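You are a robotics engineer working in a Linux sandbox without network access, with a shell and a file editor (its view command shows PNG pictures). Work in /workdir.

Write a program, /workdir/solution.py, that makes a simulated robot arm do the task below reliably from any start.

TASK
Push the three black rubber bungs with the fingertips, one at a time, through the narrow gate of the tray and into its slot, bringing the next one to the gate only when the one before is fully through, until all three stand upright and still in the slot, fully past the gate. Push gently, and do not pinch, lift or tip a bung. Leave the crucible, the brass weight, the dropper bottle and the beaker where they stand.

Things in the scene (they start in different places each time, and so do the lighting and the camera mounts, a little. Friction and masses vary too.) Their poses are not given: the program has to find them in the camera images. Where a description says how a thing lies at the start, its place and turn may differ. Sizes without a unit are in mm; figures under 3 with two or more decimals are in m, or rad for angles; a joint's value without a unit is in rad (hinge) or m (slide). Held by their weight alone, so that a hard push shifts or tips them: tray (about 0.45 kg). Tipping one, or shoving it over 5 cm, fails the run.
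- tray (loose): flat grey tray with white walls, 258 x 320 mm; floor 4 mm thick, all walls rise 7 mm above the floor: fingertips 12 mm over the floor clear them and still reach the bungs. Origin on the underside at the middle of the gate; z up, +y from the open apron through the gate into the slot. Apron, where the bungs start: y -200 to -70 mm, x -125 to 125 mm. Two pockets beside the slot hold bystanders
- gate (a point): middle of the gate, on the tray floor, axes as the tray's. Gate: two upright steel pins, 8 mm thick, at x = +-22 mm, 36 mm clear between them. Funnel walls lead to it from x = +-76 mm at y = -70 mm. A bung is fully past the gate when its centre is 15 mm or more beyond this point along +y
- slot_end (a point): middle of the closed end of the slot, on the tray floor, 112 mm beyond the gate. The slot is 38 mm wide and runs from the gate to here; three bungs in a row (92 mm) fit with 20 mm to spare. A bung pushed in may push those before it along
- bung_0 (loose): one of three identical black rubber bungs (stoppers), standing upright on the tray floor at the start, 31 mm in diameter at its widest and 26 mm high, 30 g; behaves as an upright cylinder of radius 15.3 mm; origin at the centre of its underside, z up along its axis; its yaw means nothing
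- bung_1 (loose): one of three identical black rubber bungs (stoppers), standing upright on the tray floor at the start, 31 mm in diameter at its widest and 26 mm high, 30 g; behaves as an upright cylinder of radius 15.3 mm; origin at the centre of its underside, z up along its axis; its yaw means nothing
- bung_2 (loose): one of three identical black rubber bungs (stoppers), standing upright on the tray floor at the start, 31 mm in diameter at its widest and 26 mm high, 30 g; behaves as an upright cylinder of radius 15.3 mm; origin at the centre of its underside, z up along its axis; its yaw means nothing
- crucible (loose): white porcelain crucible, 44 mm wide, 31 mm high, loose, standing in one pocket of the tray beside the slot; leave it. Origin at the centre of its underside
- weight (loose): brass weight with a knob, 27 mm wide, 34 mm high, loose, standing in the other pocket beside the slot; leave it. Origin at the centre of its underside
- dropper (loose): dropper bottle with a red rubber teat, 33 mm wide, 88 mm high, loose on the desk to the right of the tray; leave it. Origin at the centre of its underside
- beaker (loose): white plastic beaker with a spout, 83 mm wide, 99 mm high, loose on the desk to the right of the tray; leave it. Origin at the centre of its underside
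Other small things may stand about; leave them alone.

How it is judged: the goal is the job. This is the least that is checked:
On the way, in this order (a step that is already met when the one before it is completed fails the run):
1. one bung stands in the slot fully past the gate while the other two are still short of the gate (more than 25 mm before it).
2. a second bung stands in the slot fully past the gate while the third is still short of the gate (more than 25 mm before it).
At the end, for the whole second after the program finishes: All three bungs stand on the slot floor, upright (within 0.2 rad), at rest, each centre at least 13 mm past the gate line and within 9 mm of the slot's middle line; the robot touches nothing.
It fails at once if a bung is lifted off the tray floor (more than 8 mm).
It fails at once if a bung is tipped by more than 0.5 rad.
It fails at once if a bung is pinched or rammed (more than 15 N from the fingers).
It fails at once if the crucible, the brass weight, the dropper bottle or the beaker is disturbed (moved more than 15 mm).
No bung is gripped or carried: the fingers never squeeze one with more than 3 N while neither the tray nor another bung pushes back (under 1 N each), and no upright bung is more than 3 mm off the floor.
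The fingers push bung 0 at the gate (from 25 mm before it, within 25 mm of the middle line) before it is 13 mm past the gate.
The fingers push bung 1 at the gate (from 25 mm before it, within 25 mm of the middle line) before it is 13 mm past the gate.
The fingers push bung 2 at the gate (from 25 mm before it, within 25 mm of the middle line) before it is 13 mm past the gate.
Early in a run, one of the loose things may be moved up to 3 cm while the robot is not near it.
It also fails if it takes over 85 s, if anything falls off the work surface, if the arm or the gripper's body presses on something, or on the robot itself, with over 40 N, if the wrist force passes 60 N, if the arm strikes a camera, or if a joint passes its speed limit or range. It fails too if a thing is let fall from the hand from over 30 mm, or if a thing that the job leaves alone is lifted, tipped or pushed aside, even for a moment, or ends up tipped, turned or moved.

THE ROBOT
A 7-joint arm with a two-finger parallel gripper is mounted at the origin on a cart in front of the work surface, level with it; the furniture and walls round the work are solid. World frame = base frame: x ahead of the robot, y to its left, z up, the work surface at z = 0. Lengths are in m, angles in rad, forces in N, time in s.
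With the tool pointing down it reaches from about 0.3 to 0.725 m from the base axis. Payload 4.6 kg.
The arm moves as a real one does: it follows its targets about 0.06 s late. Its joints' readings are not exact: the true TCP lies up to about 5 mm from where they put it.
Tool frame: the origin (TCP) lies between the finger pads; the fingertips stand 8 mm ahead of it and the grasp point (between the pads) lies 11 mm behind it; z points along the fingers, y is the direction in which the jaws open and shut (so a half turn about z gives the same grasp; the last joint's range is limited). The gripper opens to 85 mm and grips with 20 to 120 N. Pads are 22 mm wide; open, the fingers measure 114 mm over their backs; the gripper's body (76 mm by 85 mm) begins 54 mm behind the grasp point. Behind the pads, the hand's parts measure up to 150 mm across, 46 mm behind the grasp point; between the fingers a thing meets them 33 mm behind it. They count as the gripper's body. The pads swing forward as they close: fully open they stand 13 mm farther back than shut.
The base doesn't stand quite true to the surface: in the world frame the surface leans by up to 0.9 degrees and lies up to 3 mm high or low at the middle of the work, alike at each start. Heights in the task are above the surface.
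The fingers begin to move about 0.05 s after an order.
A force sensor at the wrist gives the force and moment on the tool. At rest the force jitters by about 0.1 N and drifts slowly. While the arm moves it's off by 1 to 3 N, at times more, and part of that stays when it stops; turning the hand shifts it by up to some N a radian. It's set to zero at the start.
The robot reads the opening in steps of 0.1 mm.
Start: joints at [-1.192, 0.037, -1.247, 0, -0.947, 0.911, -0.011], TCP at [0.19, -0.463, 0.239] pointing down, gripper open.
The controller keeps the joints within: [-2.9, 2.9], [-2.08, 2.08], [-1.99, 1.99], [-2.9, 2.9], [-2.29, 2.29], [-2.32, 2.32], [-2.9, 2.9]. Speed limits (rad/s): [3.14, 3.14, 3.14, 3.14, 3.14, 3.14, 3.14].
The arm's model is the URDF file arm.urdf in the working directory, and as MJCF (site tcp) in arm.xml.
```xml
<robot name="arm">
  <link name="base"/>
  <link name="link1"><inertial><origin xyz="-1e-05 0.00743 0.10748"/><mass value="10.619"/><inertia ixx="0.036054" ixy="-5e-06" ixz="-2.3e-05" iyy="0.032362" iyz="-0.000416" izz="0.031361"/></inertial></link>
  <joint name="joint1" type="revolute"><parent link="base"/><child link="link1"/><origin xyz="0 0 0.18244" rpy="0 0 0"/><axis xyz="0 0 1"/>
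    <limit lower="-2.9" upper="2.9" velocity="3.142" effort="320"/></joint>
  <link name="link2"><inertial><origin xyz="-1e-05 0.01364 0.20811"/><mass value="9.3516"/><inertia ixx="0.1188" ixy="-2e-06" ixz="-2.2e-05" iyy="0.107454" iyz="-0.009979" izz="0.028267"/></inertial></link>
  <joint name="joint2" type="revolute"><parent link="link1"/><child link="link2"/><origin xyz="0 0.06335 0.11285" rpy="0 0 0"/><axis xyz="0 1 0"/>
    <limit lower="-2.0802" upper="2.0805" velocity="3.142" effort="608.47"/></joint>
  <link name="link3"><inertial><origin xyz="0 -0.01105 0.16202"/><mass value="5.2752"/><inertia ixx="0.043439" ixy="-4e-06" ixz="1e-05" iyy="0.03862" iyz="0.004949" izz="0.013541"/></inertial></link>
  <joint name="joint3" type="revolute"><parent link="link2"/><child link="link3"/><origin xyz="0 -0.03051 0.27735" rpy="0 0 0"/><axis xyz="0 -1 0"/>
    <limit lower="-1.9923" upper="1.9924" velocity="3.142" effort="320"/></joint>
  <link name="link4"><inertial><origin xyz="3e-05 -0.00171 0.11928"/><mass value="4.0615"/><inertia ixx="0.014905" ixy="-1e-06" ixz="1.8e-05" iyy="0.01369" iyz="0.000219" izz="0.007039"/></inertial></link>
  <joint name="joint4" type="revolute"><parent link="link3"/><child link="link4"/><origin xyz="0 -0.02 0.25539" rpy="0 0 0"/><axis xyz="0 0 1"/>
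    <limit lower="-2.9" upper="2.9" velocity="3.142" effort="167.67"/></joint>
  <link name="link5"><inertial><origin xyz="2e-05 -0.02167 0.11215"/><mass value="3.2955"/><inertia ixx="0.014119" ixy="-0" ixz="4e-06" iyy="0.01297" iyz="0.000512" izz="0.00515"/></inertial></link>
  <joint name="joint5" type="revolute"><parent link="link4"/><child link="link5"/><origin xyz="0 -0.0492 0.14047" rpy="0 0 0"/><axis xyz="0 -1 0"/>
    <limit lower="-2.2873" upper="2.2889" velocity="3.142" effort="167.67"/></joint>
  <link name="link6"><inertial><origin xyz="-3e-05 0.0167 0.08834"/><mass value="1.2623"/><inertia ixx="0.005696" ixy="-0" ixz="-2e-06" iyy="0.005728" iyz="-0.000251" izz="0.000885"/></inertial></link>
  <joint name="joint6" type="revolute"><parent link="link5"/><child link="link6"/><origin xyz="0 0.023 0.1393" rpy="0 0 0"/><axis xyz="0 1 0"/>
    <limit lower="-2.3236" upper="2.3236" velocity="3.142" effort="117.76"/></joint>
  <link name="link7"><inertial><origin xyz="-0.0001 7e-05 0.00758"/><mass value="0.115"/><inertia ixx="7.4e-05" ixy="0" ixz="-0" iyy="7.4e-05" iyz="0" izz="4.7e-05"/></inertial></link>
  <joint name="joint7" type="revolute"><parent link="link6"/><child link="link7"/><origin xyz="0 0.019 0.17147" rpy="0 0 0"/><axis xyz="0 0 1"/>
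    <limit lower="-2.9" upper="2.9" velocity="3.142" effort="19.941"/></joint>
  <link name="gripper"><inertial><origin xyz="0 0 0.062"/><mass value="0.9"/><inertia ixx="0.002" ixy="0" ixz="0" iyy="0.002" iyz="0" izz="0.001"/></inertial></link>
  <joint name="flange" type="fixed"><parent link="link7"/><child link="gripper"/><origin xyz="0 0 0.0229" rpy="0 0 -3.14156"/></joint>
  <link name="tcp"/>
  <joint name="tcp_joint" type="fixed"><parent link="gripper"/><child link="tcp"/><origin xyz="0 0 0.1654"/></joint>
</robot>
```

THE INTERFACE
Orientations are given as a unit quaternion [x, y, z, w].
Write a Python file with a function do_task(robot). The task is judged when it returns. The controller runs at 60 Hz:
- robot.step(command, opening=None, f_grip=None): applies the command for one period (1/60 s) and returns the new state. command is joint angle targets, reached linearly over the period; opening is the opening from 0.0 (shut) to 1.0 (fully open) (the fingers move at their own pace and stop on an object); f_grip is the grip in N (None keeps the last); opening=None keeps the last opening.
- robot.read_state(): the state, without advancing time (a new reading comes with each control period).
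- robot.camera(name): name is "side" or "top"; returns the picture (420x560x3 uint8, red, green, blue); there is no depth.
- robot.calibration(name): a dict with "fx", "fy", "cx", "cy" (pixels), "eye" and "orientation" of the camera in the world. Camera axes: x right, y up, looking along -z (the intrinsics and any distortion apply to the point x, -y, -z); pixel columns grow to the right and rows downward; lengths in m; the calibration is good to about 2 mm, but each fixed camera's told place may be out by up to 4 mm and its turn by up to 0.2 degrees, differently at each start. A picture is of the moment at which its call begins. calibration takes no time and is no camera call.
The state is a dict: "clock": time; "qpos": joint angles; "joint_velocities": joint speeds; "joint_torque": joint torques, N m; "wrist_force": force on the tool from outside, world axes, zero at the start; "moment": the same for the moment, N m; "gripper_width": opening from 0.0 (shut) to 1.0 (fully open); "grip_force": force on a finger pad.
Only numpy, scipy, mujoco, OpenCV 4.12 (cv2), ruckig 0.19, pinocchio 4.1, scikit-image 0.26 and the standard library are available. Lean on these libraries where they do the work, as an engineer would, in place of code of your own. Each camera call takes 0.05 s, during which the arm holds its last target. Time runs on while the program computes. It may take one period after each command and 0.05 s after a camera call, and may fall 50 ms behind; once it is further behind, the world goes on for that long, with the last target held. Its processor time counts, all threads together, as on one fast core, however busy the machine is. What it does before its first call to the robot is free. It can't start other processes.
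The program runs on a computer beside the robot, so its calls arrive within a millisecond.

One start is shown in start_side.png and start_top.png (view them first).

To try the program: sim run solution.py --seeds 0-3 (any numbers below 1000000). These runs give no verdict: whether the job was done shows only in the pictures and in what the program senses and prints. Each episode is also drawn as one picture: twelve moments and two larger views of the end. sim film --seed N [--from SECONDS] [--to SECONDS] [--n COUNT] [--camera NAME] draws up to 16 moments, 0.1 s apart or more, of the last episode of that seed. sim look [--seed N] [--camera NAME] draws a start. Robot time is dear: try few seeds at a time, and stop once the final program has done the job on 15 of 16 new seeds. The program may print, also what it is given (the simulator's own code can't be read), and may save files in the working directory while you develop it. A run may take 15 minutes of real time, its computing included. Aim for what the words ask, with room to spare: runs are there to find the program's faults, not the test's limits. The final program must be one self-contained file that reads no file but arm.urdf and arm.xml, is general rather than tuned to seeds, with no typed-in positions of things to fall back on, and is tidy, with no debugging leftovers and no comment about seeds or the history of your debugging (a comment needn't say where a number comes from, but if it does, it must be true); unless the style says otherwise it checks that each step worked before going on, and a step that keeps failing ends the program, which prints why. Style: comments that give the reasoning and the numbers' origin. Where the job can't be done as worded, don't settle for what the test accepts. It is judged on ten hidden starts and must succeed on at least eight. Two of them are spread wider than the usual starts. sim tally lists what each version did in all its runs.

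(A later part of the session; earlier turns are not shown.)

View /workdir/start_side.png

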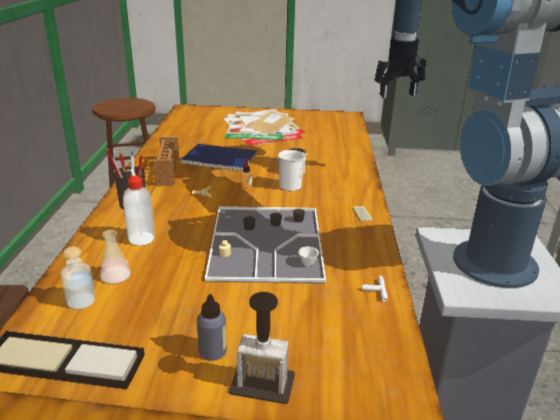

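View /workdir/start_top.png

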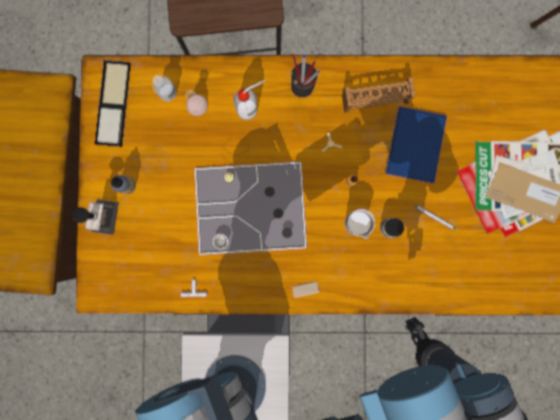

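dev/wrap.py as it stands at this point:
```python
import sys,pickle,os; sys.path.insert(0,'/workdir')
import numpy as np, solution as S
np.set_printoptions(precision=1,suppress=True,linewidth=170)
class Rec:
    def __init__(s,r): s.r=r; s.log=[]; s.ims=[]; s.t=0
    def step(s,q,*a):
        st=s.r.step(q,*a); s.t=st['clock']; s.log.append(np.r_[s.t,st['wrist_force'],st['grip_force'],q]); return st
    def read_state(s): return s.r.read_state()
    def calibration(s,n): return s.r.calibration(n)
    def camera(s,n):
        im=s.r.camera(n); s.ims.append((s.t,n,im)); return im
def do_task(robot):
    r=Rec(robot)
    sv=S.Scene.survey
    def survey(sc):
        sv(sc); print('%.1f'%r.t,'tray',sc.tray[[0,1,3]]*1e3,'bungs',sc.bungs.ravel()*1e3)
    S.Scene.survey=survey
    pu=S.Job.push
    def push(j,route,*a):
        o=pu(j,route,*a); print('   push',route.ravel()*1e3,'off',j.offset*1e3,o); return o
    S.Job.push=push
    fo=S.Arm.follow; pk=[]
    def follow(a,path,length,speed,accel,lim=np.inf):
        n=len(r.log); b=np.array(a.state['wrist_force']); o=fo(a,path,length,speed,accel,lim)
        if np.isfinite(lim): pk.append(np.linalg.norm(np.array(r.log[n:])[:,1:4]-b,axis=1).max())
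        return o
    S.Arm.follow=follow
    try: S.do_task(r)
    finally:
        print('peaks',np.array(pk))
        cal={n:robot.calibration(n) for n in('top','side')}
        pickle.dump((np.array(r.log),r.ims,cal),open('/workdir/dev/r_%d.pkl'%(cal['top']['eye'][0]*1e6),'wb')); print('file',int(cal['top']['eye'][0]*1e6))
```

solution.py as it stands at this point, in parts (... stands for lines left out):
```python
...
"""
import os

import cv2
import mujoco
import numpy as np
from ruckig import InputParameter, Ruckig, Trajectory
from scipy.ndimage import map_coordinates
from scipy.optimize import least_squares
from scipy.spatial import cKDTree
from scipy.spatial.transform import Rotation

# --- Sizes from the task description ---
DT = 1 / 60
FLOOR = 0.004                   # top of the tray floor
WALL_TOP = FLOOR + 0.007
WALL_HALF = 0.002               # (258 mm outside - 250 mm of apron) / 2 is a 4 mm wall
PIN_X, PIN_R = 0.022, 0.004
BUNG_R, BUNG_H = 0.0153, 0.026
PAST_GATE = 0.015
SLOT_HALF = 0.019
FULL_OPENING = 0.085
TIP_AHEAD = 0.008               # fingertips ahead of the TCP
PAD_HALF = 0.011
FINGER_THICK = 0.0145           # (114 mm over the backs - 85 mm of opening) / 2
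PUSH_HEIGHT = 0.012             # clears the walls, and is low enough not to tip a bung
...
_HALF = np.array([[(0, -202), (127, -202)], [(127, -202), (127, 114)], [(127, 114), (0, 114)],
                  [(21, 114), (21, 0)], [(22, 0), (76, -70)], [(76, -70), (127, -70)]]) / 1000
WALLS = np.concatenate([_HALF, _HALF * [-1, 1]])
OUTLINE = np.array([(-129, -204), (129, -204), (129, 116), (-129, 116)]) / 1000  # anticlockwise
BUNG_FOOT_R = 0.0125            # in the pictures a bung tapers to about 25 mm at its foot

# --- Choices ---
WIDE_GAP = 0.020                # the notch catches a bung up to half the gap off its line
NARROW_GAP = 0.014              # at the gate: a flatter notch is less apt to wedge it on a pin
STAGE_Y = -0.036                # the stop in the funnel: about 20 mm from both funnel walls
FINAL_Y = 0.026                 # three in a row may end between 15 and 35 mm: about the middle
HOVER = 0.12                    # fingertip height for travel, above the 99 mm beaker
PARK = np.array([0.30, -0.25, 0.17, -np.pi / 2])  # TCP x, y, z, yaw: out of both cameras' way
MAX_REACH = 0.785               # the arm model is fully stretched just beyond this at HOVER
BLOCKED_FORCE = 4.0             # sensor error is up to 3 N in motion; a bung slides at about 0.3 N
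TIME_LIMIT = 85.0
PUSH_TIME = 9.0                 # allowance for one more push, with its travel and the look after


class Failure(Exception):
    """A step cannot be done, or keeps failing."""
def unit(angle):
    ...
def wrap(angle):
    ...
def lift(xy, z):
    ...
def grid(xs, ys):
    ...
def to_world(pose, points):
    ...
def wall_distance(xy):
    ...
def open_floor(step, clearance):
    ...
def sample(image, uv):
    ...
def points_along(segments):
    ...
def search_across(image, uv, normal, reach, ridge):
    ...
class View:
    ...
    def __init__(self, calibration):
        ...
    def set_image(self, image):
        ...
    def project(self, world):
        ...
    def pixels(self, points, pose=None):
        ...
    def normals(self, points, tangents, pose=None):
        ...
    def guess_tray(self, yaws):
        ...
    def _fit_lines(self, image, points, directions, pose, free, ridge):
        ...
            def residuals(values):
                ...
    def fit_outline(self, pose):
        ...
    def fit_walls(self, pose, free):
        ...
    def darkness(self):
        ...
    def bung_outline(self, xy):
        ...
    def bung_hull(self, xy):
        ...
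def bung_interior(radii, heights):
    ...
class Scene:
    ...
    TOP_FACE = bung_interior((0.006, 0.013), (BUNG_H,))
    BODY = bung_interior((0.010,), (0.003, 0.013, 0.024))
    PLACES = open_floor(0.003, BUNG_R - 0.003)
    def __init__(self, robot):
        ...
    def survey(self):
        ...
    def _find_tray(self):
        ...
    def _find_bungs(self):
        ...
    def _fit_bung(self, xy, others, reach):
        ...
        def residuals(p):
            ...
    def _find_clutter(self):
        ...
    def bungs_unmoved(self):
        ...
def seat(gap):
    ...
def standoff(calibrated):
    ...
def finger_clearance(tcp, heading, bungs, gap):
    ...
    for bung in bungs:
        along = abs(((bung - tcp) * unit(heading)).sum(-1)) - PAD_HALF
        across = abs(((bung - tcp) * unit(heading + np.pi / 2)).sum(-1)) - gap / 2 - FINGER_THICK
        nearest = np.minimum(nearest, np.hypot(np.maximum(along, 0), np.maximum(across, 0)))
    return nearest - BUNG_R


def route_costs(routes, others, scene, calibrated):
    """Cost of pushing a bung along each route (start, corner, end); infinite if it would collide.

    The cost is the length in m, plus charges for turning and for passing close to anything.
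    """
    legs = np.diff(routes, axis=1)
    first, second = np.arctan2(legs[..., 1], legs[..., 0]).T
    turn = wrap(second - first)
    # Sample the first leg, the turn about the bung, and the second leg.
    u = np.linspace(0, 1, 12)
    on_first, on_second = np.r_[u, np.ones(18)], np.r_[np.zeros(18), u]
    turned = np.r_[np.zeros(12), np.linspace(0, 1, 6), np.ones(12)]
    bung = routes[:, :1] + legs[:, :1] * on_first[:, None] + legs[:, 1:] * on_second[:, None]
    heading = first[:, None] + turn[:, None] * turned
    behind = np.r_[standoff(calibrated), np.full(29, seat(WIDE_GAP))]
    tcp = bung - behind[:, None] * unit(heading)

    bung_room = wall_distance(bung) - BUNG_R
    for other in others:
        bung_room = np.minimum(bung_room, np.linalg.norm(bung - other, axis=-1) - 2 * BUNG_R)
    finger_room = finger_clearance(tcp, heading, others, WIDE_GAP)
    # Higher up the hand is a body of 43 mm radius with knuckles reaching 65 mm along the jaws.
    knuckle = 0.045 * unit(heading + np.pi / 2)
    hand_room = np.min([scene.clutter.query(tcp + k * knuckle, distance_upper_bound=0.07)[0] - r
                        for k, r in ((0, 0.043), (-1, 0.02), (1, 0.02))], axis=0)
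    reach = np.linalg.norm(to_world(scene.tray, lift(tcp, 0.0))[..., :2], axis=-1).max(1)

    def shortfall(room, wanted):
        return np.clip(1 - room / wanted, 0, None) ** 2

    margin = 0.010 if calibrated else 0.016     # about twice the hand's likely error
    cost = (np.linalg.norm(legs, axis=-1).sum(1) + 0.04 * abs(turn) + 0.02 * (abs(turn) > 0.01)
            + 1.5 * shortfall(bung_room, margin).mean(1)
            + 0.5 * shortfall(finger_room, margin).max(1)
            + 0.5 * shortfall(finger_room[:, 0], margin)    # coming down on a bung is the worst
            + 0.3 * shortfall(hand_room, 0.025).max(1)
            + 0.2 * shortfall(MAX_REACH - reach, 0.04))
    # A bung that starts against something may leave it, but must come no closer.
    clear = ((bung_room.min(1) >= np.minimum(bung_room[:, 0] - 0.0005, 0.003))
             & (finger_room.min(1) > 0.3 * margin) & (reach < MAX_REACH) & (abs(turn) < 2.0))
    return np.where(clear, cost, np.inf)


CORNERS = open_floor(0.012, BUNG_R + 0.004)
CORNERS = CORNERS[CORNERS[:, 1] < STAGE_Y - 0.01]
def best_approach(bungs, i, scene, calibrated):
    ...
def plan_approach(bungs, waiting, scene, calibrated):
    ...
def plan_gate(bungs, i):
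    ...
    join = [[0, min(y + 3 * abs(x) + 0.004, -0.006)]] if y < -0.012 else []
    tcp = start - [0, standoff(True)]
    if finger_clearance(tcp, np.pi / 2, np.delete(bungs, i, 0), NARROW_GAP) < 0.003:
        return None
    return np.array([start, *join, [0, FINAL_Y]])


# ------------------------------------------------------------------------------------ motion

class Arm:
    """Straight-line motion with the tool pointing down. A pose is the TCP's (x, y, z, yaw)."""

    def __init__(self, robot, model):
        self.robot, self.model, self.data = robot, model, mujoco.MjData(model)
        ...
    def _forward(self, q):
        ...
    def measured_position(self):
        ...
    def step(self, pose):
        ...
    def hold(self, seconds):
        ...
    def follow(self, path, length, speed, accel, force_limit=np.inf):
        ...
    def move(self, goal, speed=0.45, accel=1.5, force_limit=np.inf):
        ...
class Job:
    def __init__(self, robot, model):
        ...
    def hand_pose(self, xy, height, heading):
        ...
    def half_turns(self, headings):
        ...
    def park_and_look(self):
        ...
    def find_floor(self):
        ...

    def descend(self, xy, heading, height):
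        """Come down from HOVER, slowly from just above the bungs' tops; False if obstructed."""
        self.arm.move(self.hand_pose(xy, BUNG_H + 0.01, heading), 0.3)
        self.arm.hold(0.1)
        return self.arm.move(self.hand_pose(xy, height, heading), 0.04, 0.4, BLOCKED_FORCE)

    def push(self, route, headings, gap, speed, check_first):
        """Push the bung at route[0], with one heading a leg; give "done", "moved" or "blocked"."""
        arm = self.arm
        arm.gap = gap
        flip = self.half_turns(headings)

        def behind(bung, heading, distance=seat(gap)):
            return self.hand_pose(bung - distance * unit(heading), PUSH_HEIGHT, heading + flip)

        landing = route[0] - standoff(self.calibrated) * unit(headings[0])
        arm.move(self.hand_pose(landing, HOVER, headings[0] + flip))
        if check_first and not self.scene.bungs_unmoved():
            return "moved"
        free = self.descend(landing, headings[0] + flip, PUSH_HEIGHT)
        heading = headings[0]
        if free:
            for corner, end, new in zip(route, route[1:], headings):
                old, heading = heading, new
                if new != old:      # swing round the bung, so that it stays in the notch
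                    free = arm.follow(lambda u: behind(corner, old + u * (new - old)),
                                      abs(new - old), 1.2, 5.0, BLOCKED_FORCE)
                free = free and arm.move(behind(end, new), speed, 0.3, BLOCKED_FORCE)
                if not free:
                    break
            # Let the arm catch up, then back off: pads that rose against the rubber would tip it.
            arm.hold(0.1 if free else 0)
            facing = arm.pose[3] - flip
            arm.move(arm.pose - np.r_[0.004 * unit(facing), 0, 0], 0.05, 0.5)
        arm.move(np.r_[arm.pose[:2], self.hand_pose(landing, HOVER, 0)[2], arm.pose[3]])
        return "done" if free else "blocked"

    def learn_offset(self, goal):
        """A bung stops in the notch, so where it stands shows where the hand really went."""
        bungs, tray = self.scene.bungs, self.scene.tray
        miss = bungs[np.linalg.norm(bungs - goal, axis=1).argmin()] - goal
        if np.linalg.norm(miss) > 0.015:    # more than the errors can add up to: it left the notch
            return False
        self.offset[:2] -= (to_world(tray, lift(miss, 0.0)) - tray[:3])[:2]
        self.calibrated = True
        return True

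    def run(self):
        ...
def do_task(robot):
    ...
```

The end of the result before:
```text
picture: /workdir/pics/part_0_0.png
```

```bash
cd /workdir; cat > dev/exp2.py <<'E'
import sys; sys.path.insert(0,'/workdir')
import numpy as np, solution as S, mujoco
np.set_printoptions(precision=1,suppress=True,linewidth=170)
def do_task(robot):
    j=S.Job(robot,mujoco.MjModel.from_xml_path('/workdir/arm.xml')); sc=j.scene
    sc.survey(); j.find_floor(); j.offset[:2]=[-.001,.0056]
    b=sc.bungs[sc.bungs[:,0].argmax()]
    for head,flip,lat,L in ((90,-1,0,.03),(-90,0,0,.03),(90,0,0,.03),(-90,1,0,.03),(90,-1,.005,.035),(-90,0,.005,.035),(180,-1,0,.03),(0,0,0,.03)):
        h=np.radians(head); j.half_turns=lambda hs:flip*np.pi
        s=b+lat*S.unit(h+np.pi/2); e=s+L*S.unit(h)
        o=j.push(np.array([s,e]),np.array([h]),S.WIDE_GAP,.06,False); j.park_and_look()
        b=sc.bungs[np.linalg.norm(sc.bungs-e,axis=1).argmin()]
        print(head,'toolyaw',head+180*flip,lat,o,'miss',(b-e)*1e3)
E
sim run dev/exp2.py --seeds 0-0
```

```text
seed 0: ran (64.5 s, 0.07 s of it while the program computed)
  peaks (forces smoothed over 0.04 s; joint_speed as a share of its limit): {'wrist_N': 7.68, 'joint_speed': 0.46}
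  printed:
    90 toolyaw -90 0 done miss [-0.4 -0.1]
    -90 toolyaw -90 0 done miss [-0.6  0.3]
    90 toolyaw 90 0 done miss [-0.4 -0.2]
    -90 toolyaw 90 0 done miss [-0.8  0.2]
    90 toolyaw -90 0.005 done miss [-0.6 -0.1]
    -90 toolyaw -90 0.005 done miss [-0.7  0.3]
    180 toolyaw 0 0 done miss [-0.7  0.2]
    0 toolyaw 0 0 done miss [-0.8  0.1]
seed 0 drawn, picture: /workdir/pics/film_10_0.png
1 run
```

```bash
cd /workdir; python - <<'E'
s=open('solution.py').read()
a=s.index("def route_costs("); b=s.index("# ------------------------------------------------------------------------------------ motion")
s=s[:a]+'''def curves(start, controls, ends):
    """Quadratic Bezier routes for a bung: their points, and the heading at each point."""
    u = np.linspace(0, 1, 24)[:, None]
    first, second = (controls - start)[:, None], (ends - controls)[:, None]
    tangent = (1 - u) * first + u * second
    headings = np.unwrap(np.arctan2(tangent[..., 1], tangent[..., 0]), axis=1)
    return start + (2 * u - u * u) * first + u * u * second, headings


def route_length(points):
    return np.linalg.norm(np.diff(points, axis=-2), axis=-1).sum(-1)


def route_costs(points, headings, others, scene, calibrated):
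    """Cost of pushing a bung along each route; infinite if it cannot be done.

    The cost is the length in m, plus charges for turning and for passing close to anything.
    """
    behind = np.full(points.shape[1], seat(WIDE_GAP))
    behind[0] = standoff(calibrated)
    tcp = points - behind[:, None] * unit(headings)

    bung_room = wall_distance(points) - BUNG_R
    for other in others:
        bung_room = np.minimum(bung_room, np.linalg.norm(points - other, axis=-1) - 2 * BUNG_R)
    finger_room = finger_clearance(tcp, headings, others, WIDE_GAP)
    # Higher up the hand is a body of 43 mm radius with knuckles reaching 65 mm along the jaws.
    knuckle = 0.045 * unit(headings + np.pi / 2)
    hand_room = np.min([scene.clutter.query(tcp + k * knuckle, distance_upper_bound=0.07)[0] - r
                        for k, r in ((0, 0.043), (-1, 0.02), (1, 0.02))], axis=0)
    reach = np.linalg.norm(to_world(scene.tray, lift(tcp, 0.0))[..., :2], axis=-1).max(1)
    length, turns = route_length(points), abs(np.diff(headings, axis=1))

    def shortfall(room, wanted):
        return np.clip(1 - room / wanted, 0, None) ** 2

    margin = 0.010 if calibrated else 0.016     # about twice the hand's likely error
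    cost = (length + 0.04 * turns.sum(1)
            + 1.5 * shortfall(bung_room, margin).mean(1)
            + 0.5 * shortfall(finger_room, margin).max(1)
            + 0.5 * shortfall(finger_room[:, 0], margin)    # coming down on a bung is the worst
            + 0.3 * shortfall(hand_room, 0.025).max(1)
            + 0.2 * shortfall(MAX_REACH - reach, 0.04))
    # A bung that starts against something may leave it, but must come no closer.
    possible = bung_room.min(1) >= np.minimum(bung_room[:, 0] - 0.0005, 0.003)
    possible &= (finger_room.min(1) > 0.4 * margin) & (reach < MAX_REACH)
    possible &= (np.linalg.norm(np.diff(points, axis=1), axis=-1) >= MIN_RADIUS * turns).all(1)
    possible &= turns.sum(1) < 2.2      # what the last joint's range allows from any heading
    possible &= calibrated | (length >= SETTLE_LENGTH)
    return np.where(possible, cost, np.inf)


def room_behind(xy, others):
    """Whether the fingers fit behind a bung at xy, to push it at the gate."""
    return finger_clearance(xy - [0, standoff(True)], np.pi / 2, others, NARROW_GAP) > 0.004


def plan_approach(bungs, waiting, scene, calibrated):
    """The cheapest route of any waiting bung to the stop in the funnel, or None."""
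    controls = grid(np.arange(-10, 11) * 0.012, np.arange(-0.2, -0.02, 0.012)).reshape(-1, 2)
    best, plan = np.inf, None
    for i in waiting:
        start, others = bungs[i], np.delete(bungs, i, 0)
        end = np.array([0, np.clip(start[1] + 0.01, STAGE_Y, -0.02)])
        points, headings = curves(start, np.r_[[(start + end) / 2], controls], end)
        costs = route_costs(points, headings, others, scene, calibrated)
        if costs.min() < best and room_behind(end - [0, 0.002], others):
            best, plan = costs.min(), (points[costs.argmin()], headings[costs.argmin()])
    return plan


def plan_shuffle(bungs, waiting, scene, calibrated):
    """A straight push that stays on the apron and gives the bungs more room.

    It frees bungs that block each other, and it measures the hand's error when the first bung
    stands too near the gate for that.
    """
    ends = open_floor(0.012, BUNG_R + 0.01)
    ends = ends[ends[:, 1] < -0.1]      # clear of where the fingers land for the gate
    best, plan = np.inf, None
    for i in waiting:
        start, others = bungs[i], np.delete(bungs, i, 0)
        points, headings = curves(start, (start + ends) / 2, ends)
        # 80 mm between centres leaves room for the fingers on every side.
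        spacing = np.minimum(np.linalg.norm(points[:, [0, -1], None] - others, axis=-1), 0.08)
        gain = (spacing[:, 1] - spacing[:, 0]).sum(1)
        costs = route_costs(points, headings, others, scene, calibrated) - 10 * gain
        costs[route_length(points) < SETTLE_LENGTH] = np.inf
        if costs.min() < best:
            best, plan = costs.min(), (points[costs.argmin()], headings[costs.argmin()])
    if plan is None:
        raise Failure("there is no room, within reach, to push any of the remaining bungs")
    return plan


def plan_gate(bungs, i):
    """The route of bung i through the gate, or None if it is not lined up with room behind."""
    x, y = start = bungs[i]
    if y < STAGE_Y - 0.02 or abs(x) > 0.012 or not room_behind(start, np.delete(bungs, i, 0)):
        return None
    # Join the middle line at a slope of 1 in 3, well inside the notch's hold, and before the pins.
    join = [[0, min(y + 3 * abs(x) + 0.004, -0.006)]] if y < -0.012 else []
    points = np.array([start, *join, [0, FINAL_Y]])
    return points, np.full(len(points), np.pi / 2)


'''+s[b:]
a=s.index("    def push(self, route"); b=s.index("    def learn_offset")
s=s[:a]+'''    def push(self, points, headings, gap, speed, check_first):
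        """Push the bung at points[0] along the route; give "done", "moved" or "blocked"."""
        arm = self.arm
        arm.gap = gap
        yaws = headings + self.half_turns(headings)
        landing = points[0] - standoff(self.calibrated) * unit(headings[0])
        tcp = np.r_[[landing], points - seat(gap) * unit(headings)]
        poses = np.array([self.hand_pose(xy, PUSH_HEIGHT, yaw)
                          for xy, yaw in zip(tcp, np.r_[yaws[0], yaws])])
        # Counting a radian as 50 mm slows the hand in the bends.
        steps = np.linalg.norm(np.diff(poses, axis=0) * [1, 1, 1, 0.05], axis=1)
        along = np.r_[0, np.cumsum(steps)]
        path = make_interp_spline(along / along[-1], poses, k=1)

        above = self.hand_pose(landing, HOVER, yaws[0])
        arm.move(above)
        if check_first and not self.scene.bungs_unmoved():
            return "moved"
        free = self.descend(landing, yaws[0], PUSH_HEIGHT)
        if free:
            free = arm.follow(path, along[-1], speed, 0.3, BLOCKED_FORCE)
            # Let the arm catch up, then back off: pads that rose against the rubber would tip it.
            arm.hold(0.1 if free else 0)
            facing = arm.pose[3] - (yaws[0] - headings[0])
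            arm.move(arm.pose - np.r_[0.004 * unit(facing), 0, 0], 0.05, 0.5)
        arm.move(np.r_[arm.pose[:2], above[2], arm.pose[3]])
        return "done" if free else "blocked"

'''+s[b:]
a=s.index("    def learn_offset"); b=s.index("def do_task")
s=s[:a]+'''    def check_apron_push(self, points):
        """Whether a bung arrived. It stops in the notch, so it also shows where the hand went."""
        bungs, tray = self.scene.bungs, self.scene.tray
        miss = bungs[np.linalg.norm(bungs - points[-1], axis=1).argmin()] - points[-1]
        if np.linalg.norm(miss) > 0.015:    # more than the errors can add up to: it left the notch
            return False
        if route_length(points) >= SETTLE_LENGTH:
            self.offset[:2] -= (to_world(tray, lift(miss, 0.0)) - tray[:3])[:2]
            self.calibrated = True
        return True

    def waiting(self):
        """The bungs not yet through, nearest the gate first; 3 mm spare for measuring error."""
        y = self.scene.bungs[:, 1]
        return [i for i in np.argsort(-y) if y[i] < PAST_GATE + 0.003]

    def run(self):
        scene = self.scene
        scene.survey()
        self.find_floor()
        setbacks, dragged, outcome = 0, 0.0, None
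        while waiting := self.waiting():
            if self.arm.state["clock"] > TIME_LIMIT - PUSH_TIME:
                raise Failure("no time is left for another push")
            plan = plan_gate(scene.bungs, waiting[0]) if self.calibrated else None
            at_gate = plan is not None
            if not at_gate:
                situation = scene.bungs, waiting, scene, self.calibrated
                plan = plan_approach(*situation) or plan_shuffle(*situation)
            gap, speed = (NARROW_GAP, 0.035) if at_gate else (WIDE_GAP, 0.06)
            # The quick check gets no second say: the survey that follows its alarm has the last.
            outcome = self.push(*plan, gap, speed, check_first=outcome != "moved")
            tray_shift = self.park_and_look()
            if outcome == "moved":
                continue
            if at_gate:
                worked = len(self.waiting()) < len(waiting)
                dragged += tray_shift
            else:
                worked = outcome == "done" and tray_shift < 0.003 and self.check_apron_push(plan[0])
            if worked:
                setbacks = 0 if at_gate else setbacks
                continue
            setbacks += 1
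            print("A push", "at the gate" if at_gate else "on the apron",
                  "was blocked." if outcome == "blocked" else "missed its mark.")
            if setbacks == 3:
                raise Failure("three pushes failed without a bung getting through")
            if dragged > 0.015:     # one more jam could add 35 mm, and the tray may go 50 mm
                raise Failure("a bung jams in the gate and drags the tray")


'''+s[b:]
s=s.replace("from scipy.ndimage","from scipy.interpolate import make_interp_spline\nfrom scipy.ndimage")
s=s.replace("HOVER = 0.12 ","""SETTLE_LENGTH = 0.04            # measured: a bung 5 mm off the line is in the notch within 35 mm
MIN_RADIUS = 0.02               # in a tighter bend friction rolls the bung out of the notch
HOVER = 0.12 """)
s=s.replace("BLOCKED_FORCE = 4.0","BLOCKED_FORCE = 5.0")
open('solution.py','w').write(s)
E
sed -i 's/route.ravel()\*1e3/route[[0,-1]].ravel()*1e3,"head",np.degrees(a[0][[0,-1]])/; s/def push(j,route,\*a):/def push(j,route,*a,**k):/; s/pu(j,route,\*a)/pu(j,route,*a,**k)/' dev/wrap.py
cat > dev/plan.py <<'E'
import sys,time,collections; sys.path.insert(0,'/workdir')
from solution import *
np.set_printoptions(precision=0,suppress=True,linewidth=170)
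class Sc: clutter=cKDTree(np.zeros((0,2)))
def trial(seed,wide):
    rng=np.random.default_rng(seed); sc=Sc(); sc.tray=np.array([rng.uniform(.5,.67 if wide else .65),rng.uniform(-.05,.15),0,rng.uniform(-.3,.3),0,0])
    while 1:
        b=np.c_[rng.uniform(-1,1,3)*(.105 if wide else .085),rng.uniform(-.18 if wide else -.165,-.088,3)]
        dm=lambda:min(np.linalg.norm(b[i]-b[i-1]) for i in range(3))
        if dm()<(.045 if wide else .055): continue
        if rng.random()<.5: b[0]+=.03*unit(rng.uniform(0,7))
        if dm()>.033 and wall_distance(b).min()>BUNG_R and (b[:,1]>-.19).all() and (abs(b[:,0])<.11).all(): break
    b0=b.copy(); cal=False; n=0; fr=1
    while 1:
        w=[i for i in np.argsort(-b[:,1]) if b[i,1]<.018]
        if not w or n>11: break
        p=plan_gate(b,w[0]) if cal else None
        if p is None:
            try: p=plan_approach(b,w,sc,cal) or plan_shuffle(b,w,sc,cal)
            except Failure: n=99; break
            cal=True
        else: b[b[:,1]>.018,1]+=.031
        i=np.linalg.norm(b-p[0][0],axis=1).argmin(); b[i]=p[0][-1]; n+=1
    if n>8: print(n,sc.tray[[0,1,3]]*1e3,b0.ravel()*1e3,b.ravel()*1e3)
    return n
from multiprocessing import Pool
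for wide in (0,1):
    with Pool(4) as P: print(wide,sorted(collections.Counter(P.starmap(trial,[(s,wide) for s in range(300)])).items()))
E
OMP_NUM_THREADS=1 OPENBLAS_NUM_THREADS=1 python dev/plan.py
```

```text
99 [643.  96. 191.] [ -84. -141.   65. -105.  -70. -103.] [ -84. -141.    0.   26.  -70. -103.]
99 [ 628.  -39. -149.] [ -23. -150.  -61. -156.  -81. -100.] [ -23. -150.  -61. -156.    0.   26.]
99 [ 509.   -8. -120.] [ -15. -126.  -38.  -96.   65. -161.] [ -15. -126.  -38.  -96.    0.   26.]
99 [580. 112.  71.] [  20. -174.  -12. -149.  -76. -149.] [  20. -174.  -12. -149.    0.   26.]
99 [541.  49. 230.] [ -57. -157.  -85. -124.   38. -139.] [ -57. -157.  -85. -124.    0.   26.]
99 [ 606.   82. -259.] [  50. -117.  -17. -165.   84. -140.] [  50. -117.    0.   26.   84. -140.]
99 [642.  22. 171.] [  39. -116.  -35. -137.   72.  -90.] [  39. -116.    0.   26.   72.  -90.]
99 [524.  67. 194.] [ -13. -107.    9. -132.   82. -102.] [ -13. -107.    9. -132.    0.   26.]
99 [ 538.  139. -186.] [  31. -161.  -85. -145.    7. -133.] [  31. -161.    0.   26.    7. -133.]
99 [531.  91. 113.] [ -45. -115.  -23. -149.   30.  -99.] [ -45. -115.  -23. -149.    0.   26.]
99 [ 623.  -38. -118.] [ -63. -114.    1. -155.  -28. -105.] [ -63. -114.    0.   26.  -28. -105.]
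99 [ 508.  121. -239.] [   1. -136.   43. -147.   11.  -96.] [   1. -136.   43. -147.   11.  -96.]
99 [603.  44. 205.] [   4. -139.  -28. -163.  -59. -113.] [   4. -139.  -28. -163.    0.   26.]
99 [591. 100. 168.] [ -23. -127.   19. -122.  -81. -117.] [ -23. -127.   19. -122.    0.   26.]
12 [608.  87. -51.] [   1. -128.   -2.  -91.  -65. -156.] [   1. -128.   -2.  -91.  -72. -164.]
99 [637. -41. 297.] [  41. -107.    4. -120.  -72.  -98.] [  41. -107.    4. -120.    0.   26.]
99 [ 628.   93. -296.] [  18. -129.  -42. -139.   26. -163.] [  18. -129.    0.   26.   26. -163.]
99 [610.  23. 250.] [ -62. -125.   29. -117.  -75. -163.] [ -62. -125.    0.   26.  -75. -163.]
0 [(6, 270), (7, 10), (8, 2), (12, 1), (99, 17)]
99 [644. -18.  35.] [ -25. -157. -100. -157.  -57. -179.] [ -25. -157.    0.   26.  -57. -179.]
99 [586.  63.   7.] [  52. -144.   90. -144.  -53. -155.] [  52. -144.   90. -144.    0.   26.]
99 [ 659.   59. -233.] [ 101. -129.  -25. -127.   94.  -95.] [ 101. -129.    0.   26.   94.  -95.]
99 [ 580.   95. -157.] [  22. -121.   96. -127.   34. -157.] [  22. -121.    0.   26.   34. -157.]
99 [ 516.   66. -233.] [  17. -182.  -74. -145.   48. -161.] [  17. -182.    0.   26.   48. -161.]
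99 [ 612.  -47. -156.] [  12. -153.    4. -114.  -91. -101.] [  12. -153.    4. -114.    0.   26.]
99 [654. -36. 104.] [ -54.  -88.   19. -161.  102. -141.] [   0.   57.    0.   26.  102. -141.]
99 [531.  30. 236.] [ -70.  -90.  -36.  -94.  -19. -160.] [-70. -90. -36. -94.   0.  26.]
99 [608.  10. 195.] [  46. -140.   46. -178.  -52. -117.] [  46. -140.   46. -178.    0.   26.]
99 [612.  44. -40.] [   9. -101.  -88. -102.   18. -133.] [   9. -101.    0.   26.   18. -133.]
99 [ 636.  114. -248.] [  63. -111.   29. -111.  -41. -131.] [  63. -111.   29. -111.    0.   26.]
99 [597.  56. 158.] [  62. -123.    5. -177.   97. -134.] [  62. -123.    0.   26.   97. -134.]
99 [626. 101. -21.] [  61. -149.   84. -174.  -64. -129.] [  61. -149.   84. -174.    0.   26.]
12 [563.  86.  11.] [   1.  -92.   41. -101.  -79. -142.] [   1.  -92.   41. -101.  -72. -140.]
99 [656. 138. 277.] [  95. -126.  -14. -151. -104.  -94.] [  95. -126.    0.   57.    0.   26.]
99 [503.  67. 228.] [  24. -165.   60. -178.  -73. -166.] [  24. -165.   60. -178.    0.   26.]
9 [516.  94. 202.] [  17.  -92.  -30.  -89.  -68. -120.] [ 0. 57.  0. 88.  0. 26.]
99 [ 625.  149. -299.] [  52. -143.   49. -105.  -20. -124.] [  52. -143.   49. -105.    0.   26.]
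99 [668. 106.  80.] [  85. -117.  -95. -146.   88. -171.] [  85. -117.    0.   26.   88. -171.]
99 [651.  32. 105.] [  87. -101. -102. -132.   88. -134.] [  87. -101.    0.   26.   88. -134.]
99 [587.  -2. -37.] [ -15. -113.   19. -134.  -93. -130.] [ -15. -113.   19. -134.    0.   26.]
1 [(6, 269), (7, 7), (8, 3), (9, 1), (12, 1), (99, 19)]
```

```bash
cd /workdir; python - <<'E'
s=open('solution.py').read()
s=s.replace('''def route_costs(points, headings, others, scene, calibrated):
    """Cost of pushing a bung along each route; infinite if it cannot be done.

    The cost is the length in m, plus charges for turning and for passing close to anything.
''','''def route_costs(points, headings, others, scene, calibrated, berth=0.004):
    """Cost of pushing a bung along each route; infinite if it cannot be done.

    The cost is the length in m, plus charges for turning and for passing close to anything.
    `berth` is the least room to keep from the other bungs in passing.
''')
a=s.index("    bung_room = wall_distance(points)"); b=s.index("    finger_room = finger_clearance(tcp, headings")
s=s[:a]+'''    wall_room = wall_distance(points) - BUNG_R
    bung_room = np.linalg.norm(points[:, :, None] - others, axis=-1).min(-1) - 2 * BUNG_R
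'''+s[b:]
s=s.replace("shortfall(bung_room, margin).mean(1)","shortfall(np.minimum(wall_room, bung_room), margin).mean(1)")
a=s.index("    # A bung that starts against"); b=s.index("    possible &= (np.linalg.norm(np.diff")
s=s[:a]+'''    possible = (finger_room[:, 0] > 0.4 * margin) & (reach < MAX_REACH)
    possible &= np.minimum(finger_room, bung_room).min(1) > berth
    # A bung that starts against a wall may leave it, but must come no closer.
    possible &= wall_room.min(1) >= np.minimum(wall_room[:, 0] - 0.0005, 0.004)
'''+s[b:]
s=s.replace('''    ends = ends[ends[:, 1] < -0.1]      # clear of where the fingers land for the gate
''','''    # Stay on the apron, and clear of where the fingers land behind a bung in the funnel.
    ends = ends[(ends[:, 1] < -0.07) & [room_behind(np.array([0, STAGE_Y - 0.005]), [e]) for e in ends]]
''')
s=s.replace('''        costs = route_costs(points, headings, others, scene, calibrated) - 10 * gain
''','''        # Two that nearly touch can only be parted by brushing past one, which just slides aside.
        costs = route_costs(points, headings, others, scene, calibrated, berth=-0.004) - 10 * gain
''')
open('solution.py','w').write(s)
E
OMP_NUM_THREADS=1 OPENBLAS_NUM_THREADS=1 python dev/plan.py
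python - <<'E'
import sys; sys.path.insert(0,'/workdir')
from solution import *
np.set_printoptions(precision=2,suppress=True)
class R:
    q=np.array([-1.192, 0.037, -1.247, 0, -0.947, 0.911, -0.011]); v=0;n=0
    def read_state(s): return dict(qpos=s.q,wrist_force=np.zeros(3))
    def step(s,q,*a): s.v=max(s.v,abs(q-s.q).max()*60); s.q=q; s.n+=1; return s.read_state()
for r in (.4,.7,.74,.76,.77,.78,.785):
    ro=R(); a=Arm(ro,mujoco.MjModel.from_xml_path('/workdir/arm.xml')); a.move(PARK)
    try:
        for k in range(3):
            g=np.array([r,0,.135,-2.2]); a.move(g); e=a.measured_position()-g[:3]; q=a.q; a.move(g-[0,0,.11,0],.3); a.move(g); a.move(PARK)
        print(r,ro.v,e*1e3,q,a.q)
    except Failure as f: print(r,f)
E
```

```text
99 [524.  67. 194.] [ -13. -107.    9. -132.   82. -102.] [ -13. -107.    9. -132.    0.   26.]
12 [608.  87. -51.] [   1. -128.   -2.  -91.  -65. -156.] [   1. -128.   -2.  -91.  -72. -164.]
99 [ 628.   93. -296.] [  18. -129.  -42. -139.   26. -163.] [  18. -129.    0.   26.   26. -163.]
0 [(6, 271), (7, 25), (8, 1), (12, 1), (99, 2)]
99 [626. 101. -21.] [  61. -149.   84. -174.  -64. -129.] [  61. -149.   84. -174.    0.   26.]
99 [ 659.   59. -233.] [ 101. -129.  -25. -127.   94.  -95.] [ 101. -129.    0.   26.   94.  -95.]
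99 [654. -36. 104.] [ -54.  -88.   19. -161.  102. -141.] [   0.   57.    0.   26.  102. -141.]
99 [531.  30. 236.] [ -70.  -90.  -36.  -94.  -19. -160.] [-70. -90. -36. -94.   0.  26.]
12 [563.  86.  11.] [   1.  -92.   41. -101.  -79. -142.] [   1.  -92.   41. -101.  -72. -140.]
99 [ 636.  114. -248.] [  63. -111.   29. -111.  -41. -131.] [  63. -111.   29. -111.    0.   26.]
99 [651.  32. 105.] [  87. -101. -102. -132.   88. -134.] [  87. -101.    0.   26.   88. -134.]
99 [612.  44. -40.] [   9. -101.  -88. -102.   18. -133.] [   9. -101.    0.   26.   18. -133.]
99 [656. 138. 277.] [  95. -126.  -14. -151. -104.  -94.] [  95. -126.    0.   57.    0.   26.]
1 [(6, 270), (7, 18), (8, 3), (12, 1), (99, 8)]
0.4 1.8428041011790919 [0. 0. 0.] [-0.01 -0.27 -1.73 -0.   -1.06  0.63  2.19] [-0.71 -0.31 -1.68 -0.   -1.09  0.68  0.86]
0.7 1.5047689425099664 [-0. -0. -0.] [-0.01  0.72 -0.72  0.   -0.59  1.12  2.19] [-0.71 -0.31 -1.68 -0.   -1.1   0.67  0.86]
0.74 1.553897756443161 [-0. -0. -0.] [-0.01  0.9  -0.5   0.   -0.47  1.27  2.19] [-0.71 -0.31 -1.68 -0.   -1.09  0.68  0.86]
0.76 1.7448833031528554 [-0. -0. -0.] [-0.01  1.01 -0.36  0.   -0.39  1.38  2.19] [-0.71 -0.31 -1.69 -0.   -1.08  0.69  0.86]
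0.77 1.870795310909863 [-0. -0. -0.] [-0.01  1.08 -0.27  0.   -0.33  1.46  2.19] [-0.71 -0.32 -1.69 -0.   -1.07  0.7   0.86]
0.78 2.035640007875925 [-0. -0. -0.] [-0.01  1.17 -0.16  0.   -0.24  1.57  2.19] [-0.71 -0.33 -1.7  -0.   -1.05  0.71  0.86]
0.785 2.153078450102237 [-0. -0. -0.] [-0.01  1.24 -0.08  0.   -0.15  1.66  2.19] [-0.71 -0.34 -1.72 -0.   -1.03  0.74  0.86]
```

```bash
cd /workdir; sed -i 's/berth=-0.004) - 10/berth=-0.01) - 10/; s/^MAX_REACH = .*/MAX_REACH = 0.778               # the arm model is fully stretched at about 0.787 at HOVER/' solution.py; OMP_NUM_THREADS=1 OPENBLAS_NUM_THREADS=1 python dev/plan.py; sim run dev/wrap.py --seeds 1-4
```

```text
12 [608.  87. -51.] [   1. -128.   -2.  -91.  -65. -156.] [   1. -128.   -2.  -91.  -72. -164.]
0 [(6, 271), (7, 27), (8, 1), (12, 1)]
99 [654. -36. 104.] [ -54.  -88.   19. -161.  102. -141.] [   0.   57.    0.   26.  102. -141.]
99 [665. 106.  57.] [  20. -148.   51.  -89.  102. -167.] [   0.   26.    0.   57.  102. -167.]
99 [668. 106.  80.] [  85. -117.  -95. -146.   88. -171.] [  60. -164.    0.   26.   88. -171.]
99 [637.  46. 167.] [  -5. -180.    7. -134.  103. -174.] [   0.   57.    0.   26.  103. -174.]
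12 [563.  86.  11.] [   1.  -92.   41. -101.  -79. -142.] [   1.  -92.   41. -101.  -72. -140.]
99 [632.  38. 215.] [  16.  -94.  -85. -108.  100. -168.] [   0.   57.    0.   26.  100. -168.]
99 [657. 116. 254.] [  39. -175. -102. -131.   88. -141.] [   0.   26.    0.   57.   88. -141.]
99 [654. -20. 259.] [  78. -105.   68. -163.  -29. -160.] [  96. -104.   68. -163.    0.   26.]
99 [656. 138. 277.] [  95. -126.  -14. -151. -104.  -94.] [  95. -126.    0.   57.    0.   26.]
1 [(6, 261), (7, 26), (8, 4), (12, 1), (99, 8)]
seed 1: ran (54.32 s, 0.12 s of it while the program computed)
  peaks (forces smoothed over 0.04 s; joint_speed as a share of its limit): {'wrist_N': 5.42, 'joint_speed': 0.47}
  printed:
    0.0 tray [544.4  32.8 196.5] bungs [   3.6 -152.5  -55.4 -116.8   -2.3  -47.3]
    8.2 tray [544.3  32.8 197. ] bungs [   3.6 -152.6  -55.4 -116.8   -2.3  -47.3]
       push [   3.6 -152.6   36.  -128. ] head [37.2 37.2] off [ 0.   0.  -1.4] done
    16.5 tray [544.3  32.8 196.9] bungs [  33.5 -125.9  -55.4 -116.8   -2.3  -47.3]
       push [ -2.3 -47.3   0.   26. ] head [90. 90.] off [ 2.9 -1.5 -1.4] done
    24.1 tray [544.3  32.8 197. ] bungs [  33.5 -126.   -55.3 -116.8    0.9   25.5]
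       push [  33.5 -126.     0.   -36. ] head [110.4 110.4] off [ 2.9 -1.5 -1.4] done
    31.4 tray [544.3  32.8 197. ] bungs [ -55.4 -116.8    0.6  -36.5    0.8   25.4]
       push [  0.6 -36.5   0.   26. ] head [90. 90.] off [ 2.2 -1.2 -1.4] done
    38.6 tray [544.3  32.8 197. ] bungs [ -55.4 -116.8    0.4   25.7    0.9   55.8]
       push [ -55.4 -116.8    0.   -36. ] head [55.6 55.6] off [ 2.2 -1.2 -1.4] done
    45.6 tray [544.3  32.8 197. ] bungs [ -0.2 -36.4   0.9  55.8   0.4  25.5]
       push [ -0.2 -36.4   0.   26. ] head [90. 90.] off [ 2.3 -0.8 -1.4] done
    52.9 tray [544.3  32.8 196.9] bungs [ 0.7 87.5  0.4 56.6  0.5 26.2]
    All three bungs are in the slot; (x, y) from the gate in mm: [[1.0, 87.0], [0.0, 57.0], [1.0, 26.0]]
    peaks [1.4 4.5 1.3 2.6 1.5 2.1 1.4 1.7 1.5 1.7 1.2 2.  1.7 1.9]
    file 455647
seed 2: ran (57.99 s, 0.19 s of it while the program computed)
  peaks (forces smoothed over 0.04 s; joint_speed as a share of its limit): {'wrist_N': 5.74, 'joint_speed': 0.43}
  printed:
    0.0 tray [ 635.    27.2 -177.5] bungs [ -81.5 -158.4   71.6 -143.5   12.6 -143.2]
    8.4 tray [ 635.    27.2 -177.7] bungs [ -81.5 -158.5   71.6 -143.6   12.7 -143.3]
       push [  12.7 -143.3    0.   -36. ] head [96.7 96.7] off [ 0.   0.  -1.1] done
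    15.9 tray [ 635.    27.2 -177.7] bungs [ -81.5 -158.5    4.8  -41.6   71.6 -143.6]
       push [  4.8 -41.6   0.   26. ] head [90. 90.] off [-3.8  6.4 -1.1] done
    23.6 tray [ 635.    27.2 -177.7] bungs [  -0.1   26.1  -81.5 -158.5   71.6 -143.6]
       push [  71.6 -143.6    0.   -36. ] head [123.6 123.6] off [-3.8  6.4 -1.1] done
    31.6 tray [ 635.    27.2 -177.6] bungs [   0.3  -36.1   -0.2   25.9  -81.5 -158.6]
       push [  0.3 -36.1   0.   26. ] head [90. 90.] off [-4.1  6.5 -1.1] done
    39.1 tray [ 635.    27.2 -177.6] bungs [   0.4   53.4  -81.5 -158.5    0.2   24.1]
       push [ -81.5 -158.5    0.   -36. ] head [56.4 56.4] off [-4.1  6.5 -1.1] done
    49.0 tray [ 635.    27.2 -177.6] bungs [ -0.3  25.    0.2  57.5  -0.6 -36.9]
       push [ -0.6 -36.9   0.   26. ] head [90. 90.] off [-3.3  7.3 -1.1] done
    56.6 tray [ 635.    27.2 -177.6] bungs [ 0.3 51.7  0.2 89.2  0.8 24.5]
    All three bungs are in the slot; (x, y) from the gate in mm: [[0.0, 52.0], [0.0, 89.0], [1.0, 24.0]]
    peaks [1.5 2.7 1.8 2.2 1.8 1.7 1.3 1.9 1.7 1.6 1.9 2.1 1.5 2. ]
    file 440002
seed 3: ran (54.33 s, 0.25 s of it while the program computed)
  peaks (forces smoothed over 0.04 s; joint_speed as a share of its limit): {'wrist_N': 5.08, 'joint_speed': 0.46}
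  printed:
    0.0 tray [587.5 -37.8  36.6] bungs [  10.4 -127.3  -69.5 -152.8   79.4 -148.7]
    8.1 tray [587.5 -37.8  36.7] bungs [  79.3 -148.7  -69.5 -152.8   10.4 -127.3]
       push [  10.4 -127.3    0.   -36. ] head [96.5 96.5] off [ 0.   0.  -1.7] done
    15.2 tray [587.5 -37.8  36.7] bungs [ -69.5 -152.8   79.3 -148.7   -1.1  -43.1]
       push [ -1.1 -43.1   0.   26. ] head [90. 90.] off [ 0.9  7.1 -1.7] done
    22.7 tray [587.5 -37.8  36.7] bungs [  79.3 -148.7  -69.5 -152.8    0.1   25.5]
       push [ -69.5 -152.8    0.   -36. ] head [59.2 59.2] off [ 0.9  7.1 -1.7] done
    30.3 tray [587.5 -37.8  36.7] bungs [  79.4 -148.7   -0.2  -36.2    0.    25. ]
       push [ -0.2 -36.2   0.   26. ] head [90. 90.] off [ 1.1  7.3 -1.7] done
    37.6 tray [587.5 -37.8  36.7] bungs [  79.3 -148.7    0.2   55.8    0.2   25.9]
       push [  79.3 -148.7    0.   -36. ] head [125.1 125.1] off [ 1.1  7.3 -1.7] done
    45.7 tray [587.5 -37.8  36.6] bungs [  0.3 -35.7   0.1  55.8   0.2  24.9]
       push [  0.3 -35.7   0.   26. ] head [90. 90.] off [ 0.8  7.1 -1.7] done
    52.9 tray [587.5 -37.8  36.6] bungs [-0.2 86.   0.2 55.7 -0.  25.7]
    All three bungs are in the slot; (x, y) from the gate in mm: [[-0.0, 86.0], [0.0, 56.0], [-0.0, 26.0]]
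    peaks [1.4 2.5 1.3 1.7 1.8 1.6 1.7 2.2 2.  1.6 1.4 2.2 1.4 2.1]
    file 455513
seed 4: ran (55.32 s, 0.07 s of it while the program computed)
  peaks (forces smoothed over 0.04 s; joint_speed as a share of its limit): {'wrist_N': 6.23, 'joint_speed': 0.52}
  printed:
    0.0 tray [ 570.5    4.5 -185. ] bungs [   5.2  -99.    36.3 -153.8  -76.  -131.9]
    8.1 tray [ 570.5    4.5 -185.1] bungs [  36.4 -153.7    5.3  -99.   -76.  -132. ]
       push [  5.3 -99.    0.  -36. ] head [ 58.8 126.9] off [ 0.   0.  -1.4] done
    15.3 tray [ 570.5    4.5 -185.1] bungs [  36.3 -153.8   -0.4  -40.1  -76.  -132. ]
       push [ -0.4 -40.1   0.   26. ] head [90. 90.] off [ 1.1  3.9 -1.4] done
    22.7 tray [ 570.5    4.5 -185.1] bungs [  -0.1   25.2   36.3 -153.7  -76.  -132. ]
       push [ -76. -132.    0.  -36.] head [51.6 51.6] off [ 1.1  3.9 -1.4] done
    32.0 tray [ 570.5    4.5 -185.1] bungs [  36.3 -153.7   -0.2   24.9   -0.8  -36.4]
       push [ -0.8 -36.4   0.   26. ] head [90. 90.] off [ 2.   4.2 -1.4] done
    39.2 tray [ 570.5    4.5 -185. ] bungs [   0.1   56.8    0.6   25.7   36.3 -153.7]
       push [  36.3 -153.7    0.   -36. ] head [107.1 107.1] off [ 2.   4.2 -1.4] done
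    46.6 tray [ 570.5    4.5 -185. ] bungs [  0.1  56.7   0.5  25.2   0.5 -36.2]
       push [  0.5 -36.2   0.   26. ] head [90. 90.] off [ 1.5  4.5 -1.4] done
    53.9 tray [ 570.5    4.5 -184.9] bungs [ 1.1 56.7  0.2 87.9  0.2 25.7]
    All three bungs are in the slot; (x, y) from the gate in mm: [[1.0, 57.0], [0.0, 88.0], [0.0, 26.0]]
    peaks [1.6 3.4 1.3 3.2 1.5 2.  1.6 2.5 1.4 2.  1.7 2.8 1.6 2.5]
    file 457442
seed 1 drawn, picture: /workdir/pics/film_14_1.png
seed 2 drawn, picture: /workdir/pics/film_14_2.png
seed 3 drawn, picture: /workdir/pics/film_14_3.png
seed 4 drawn, picture: /workdir/pics/film_14_4.png
4 run
```

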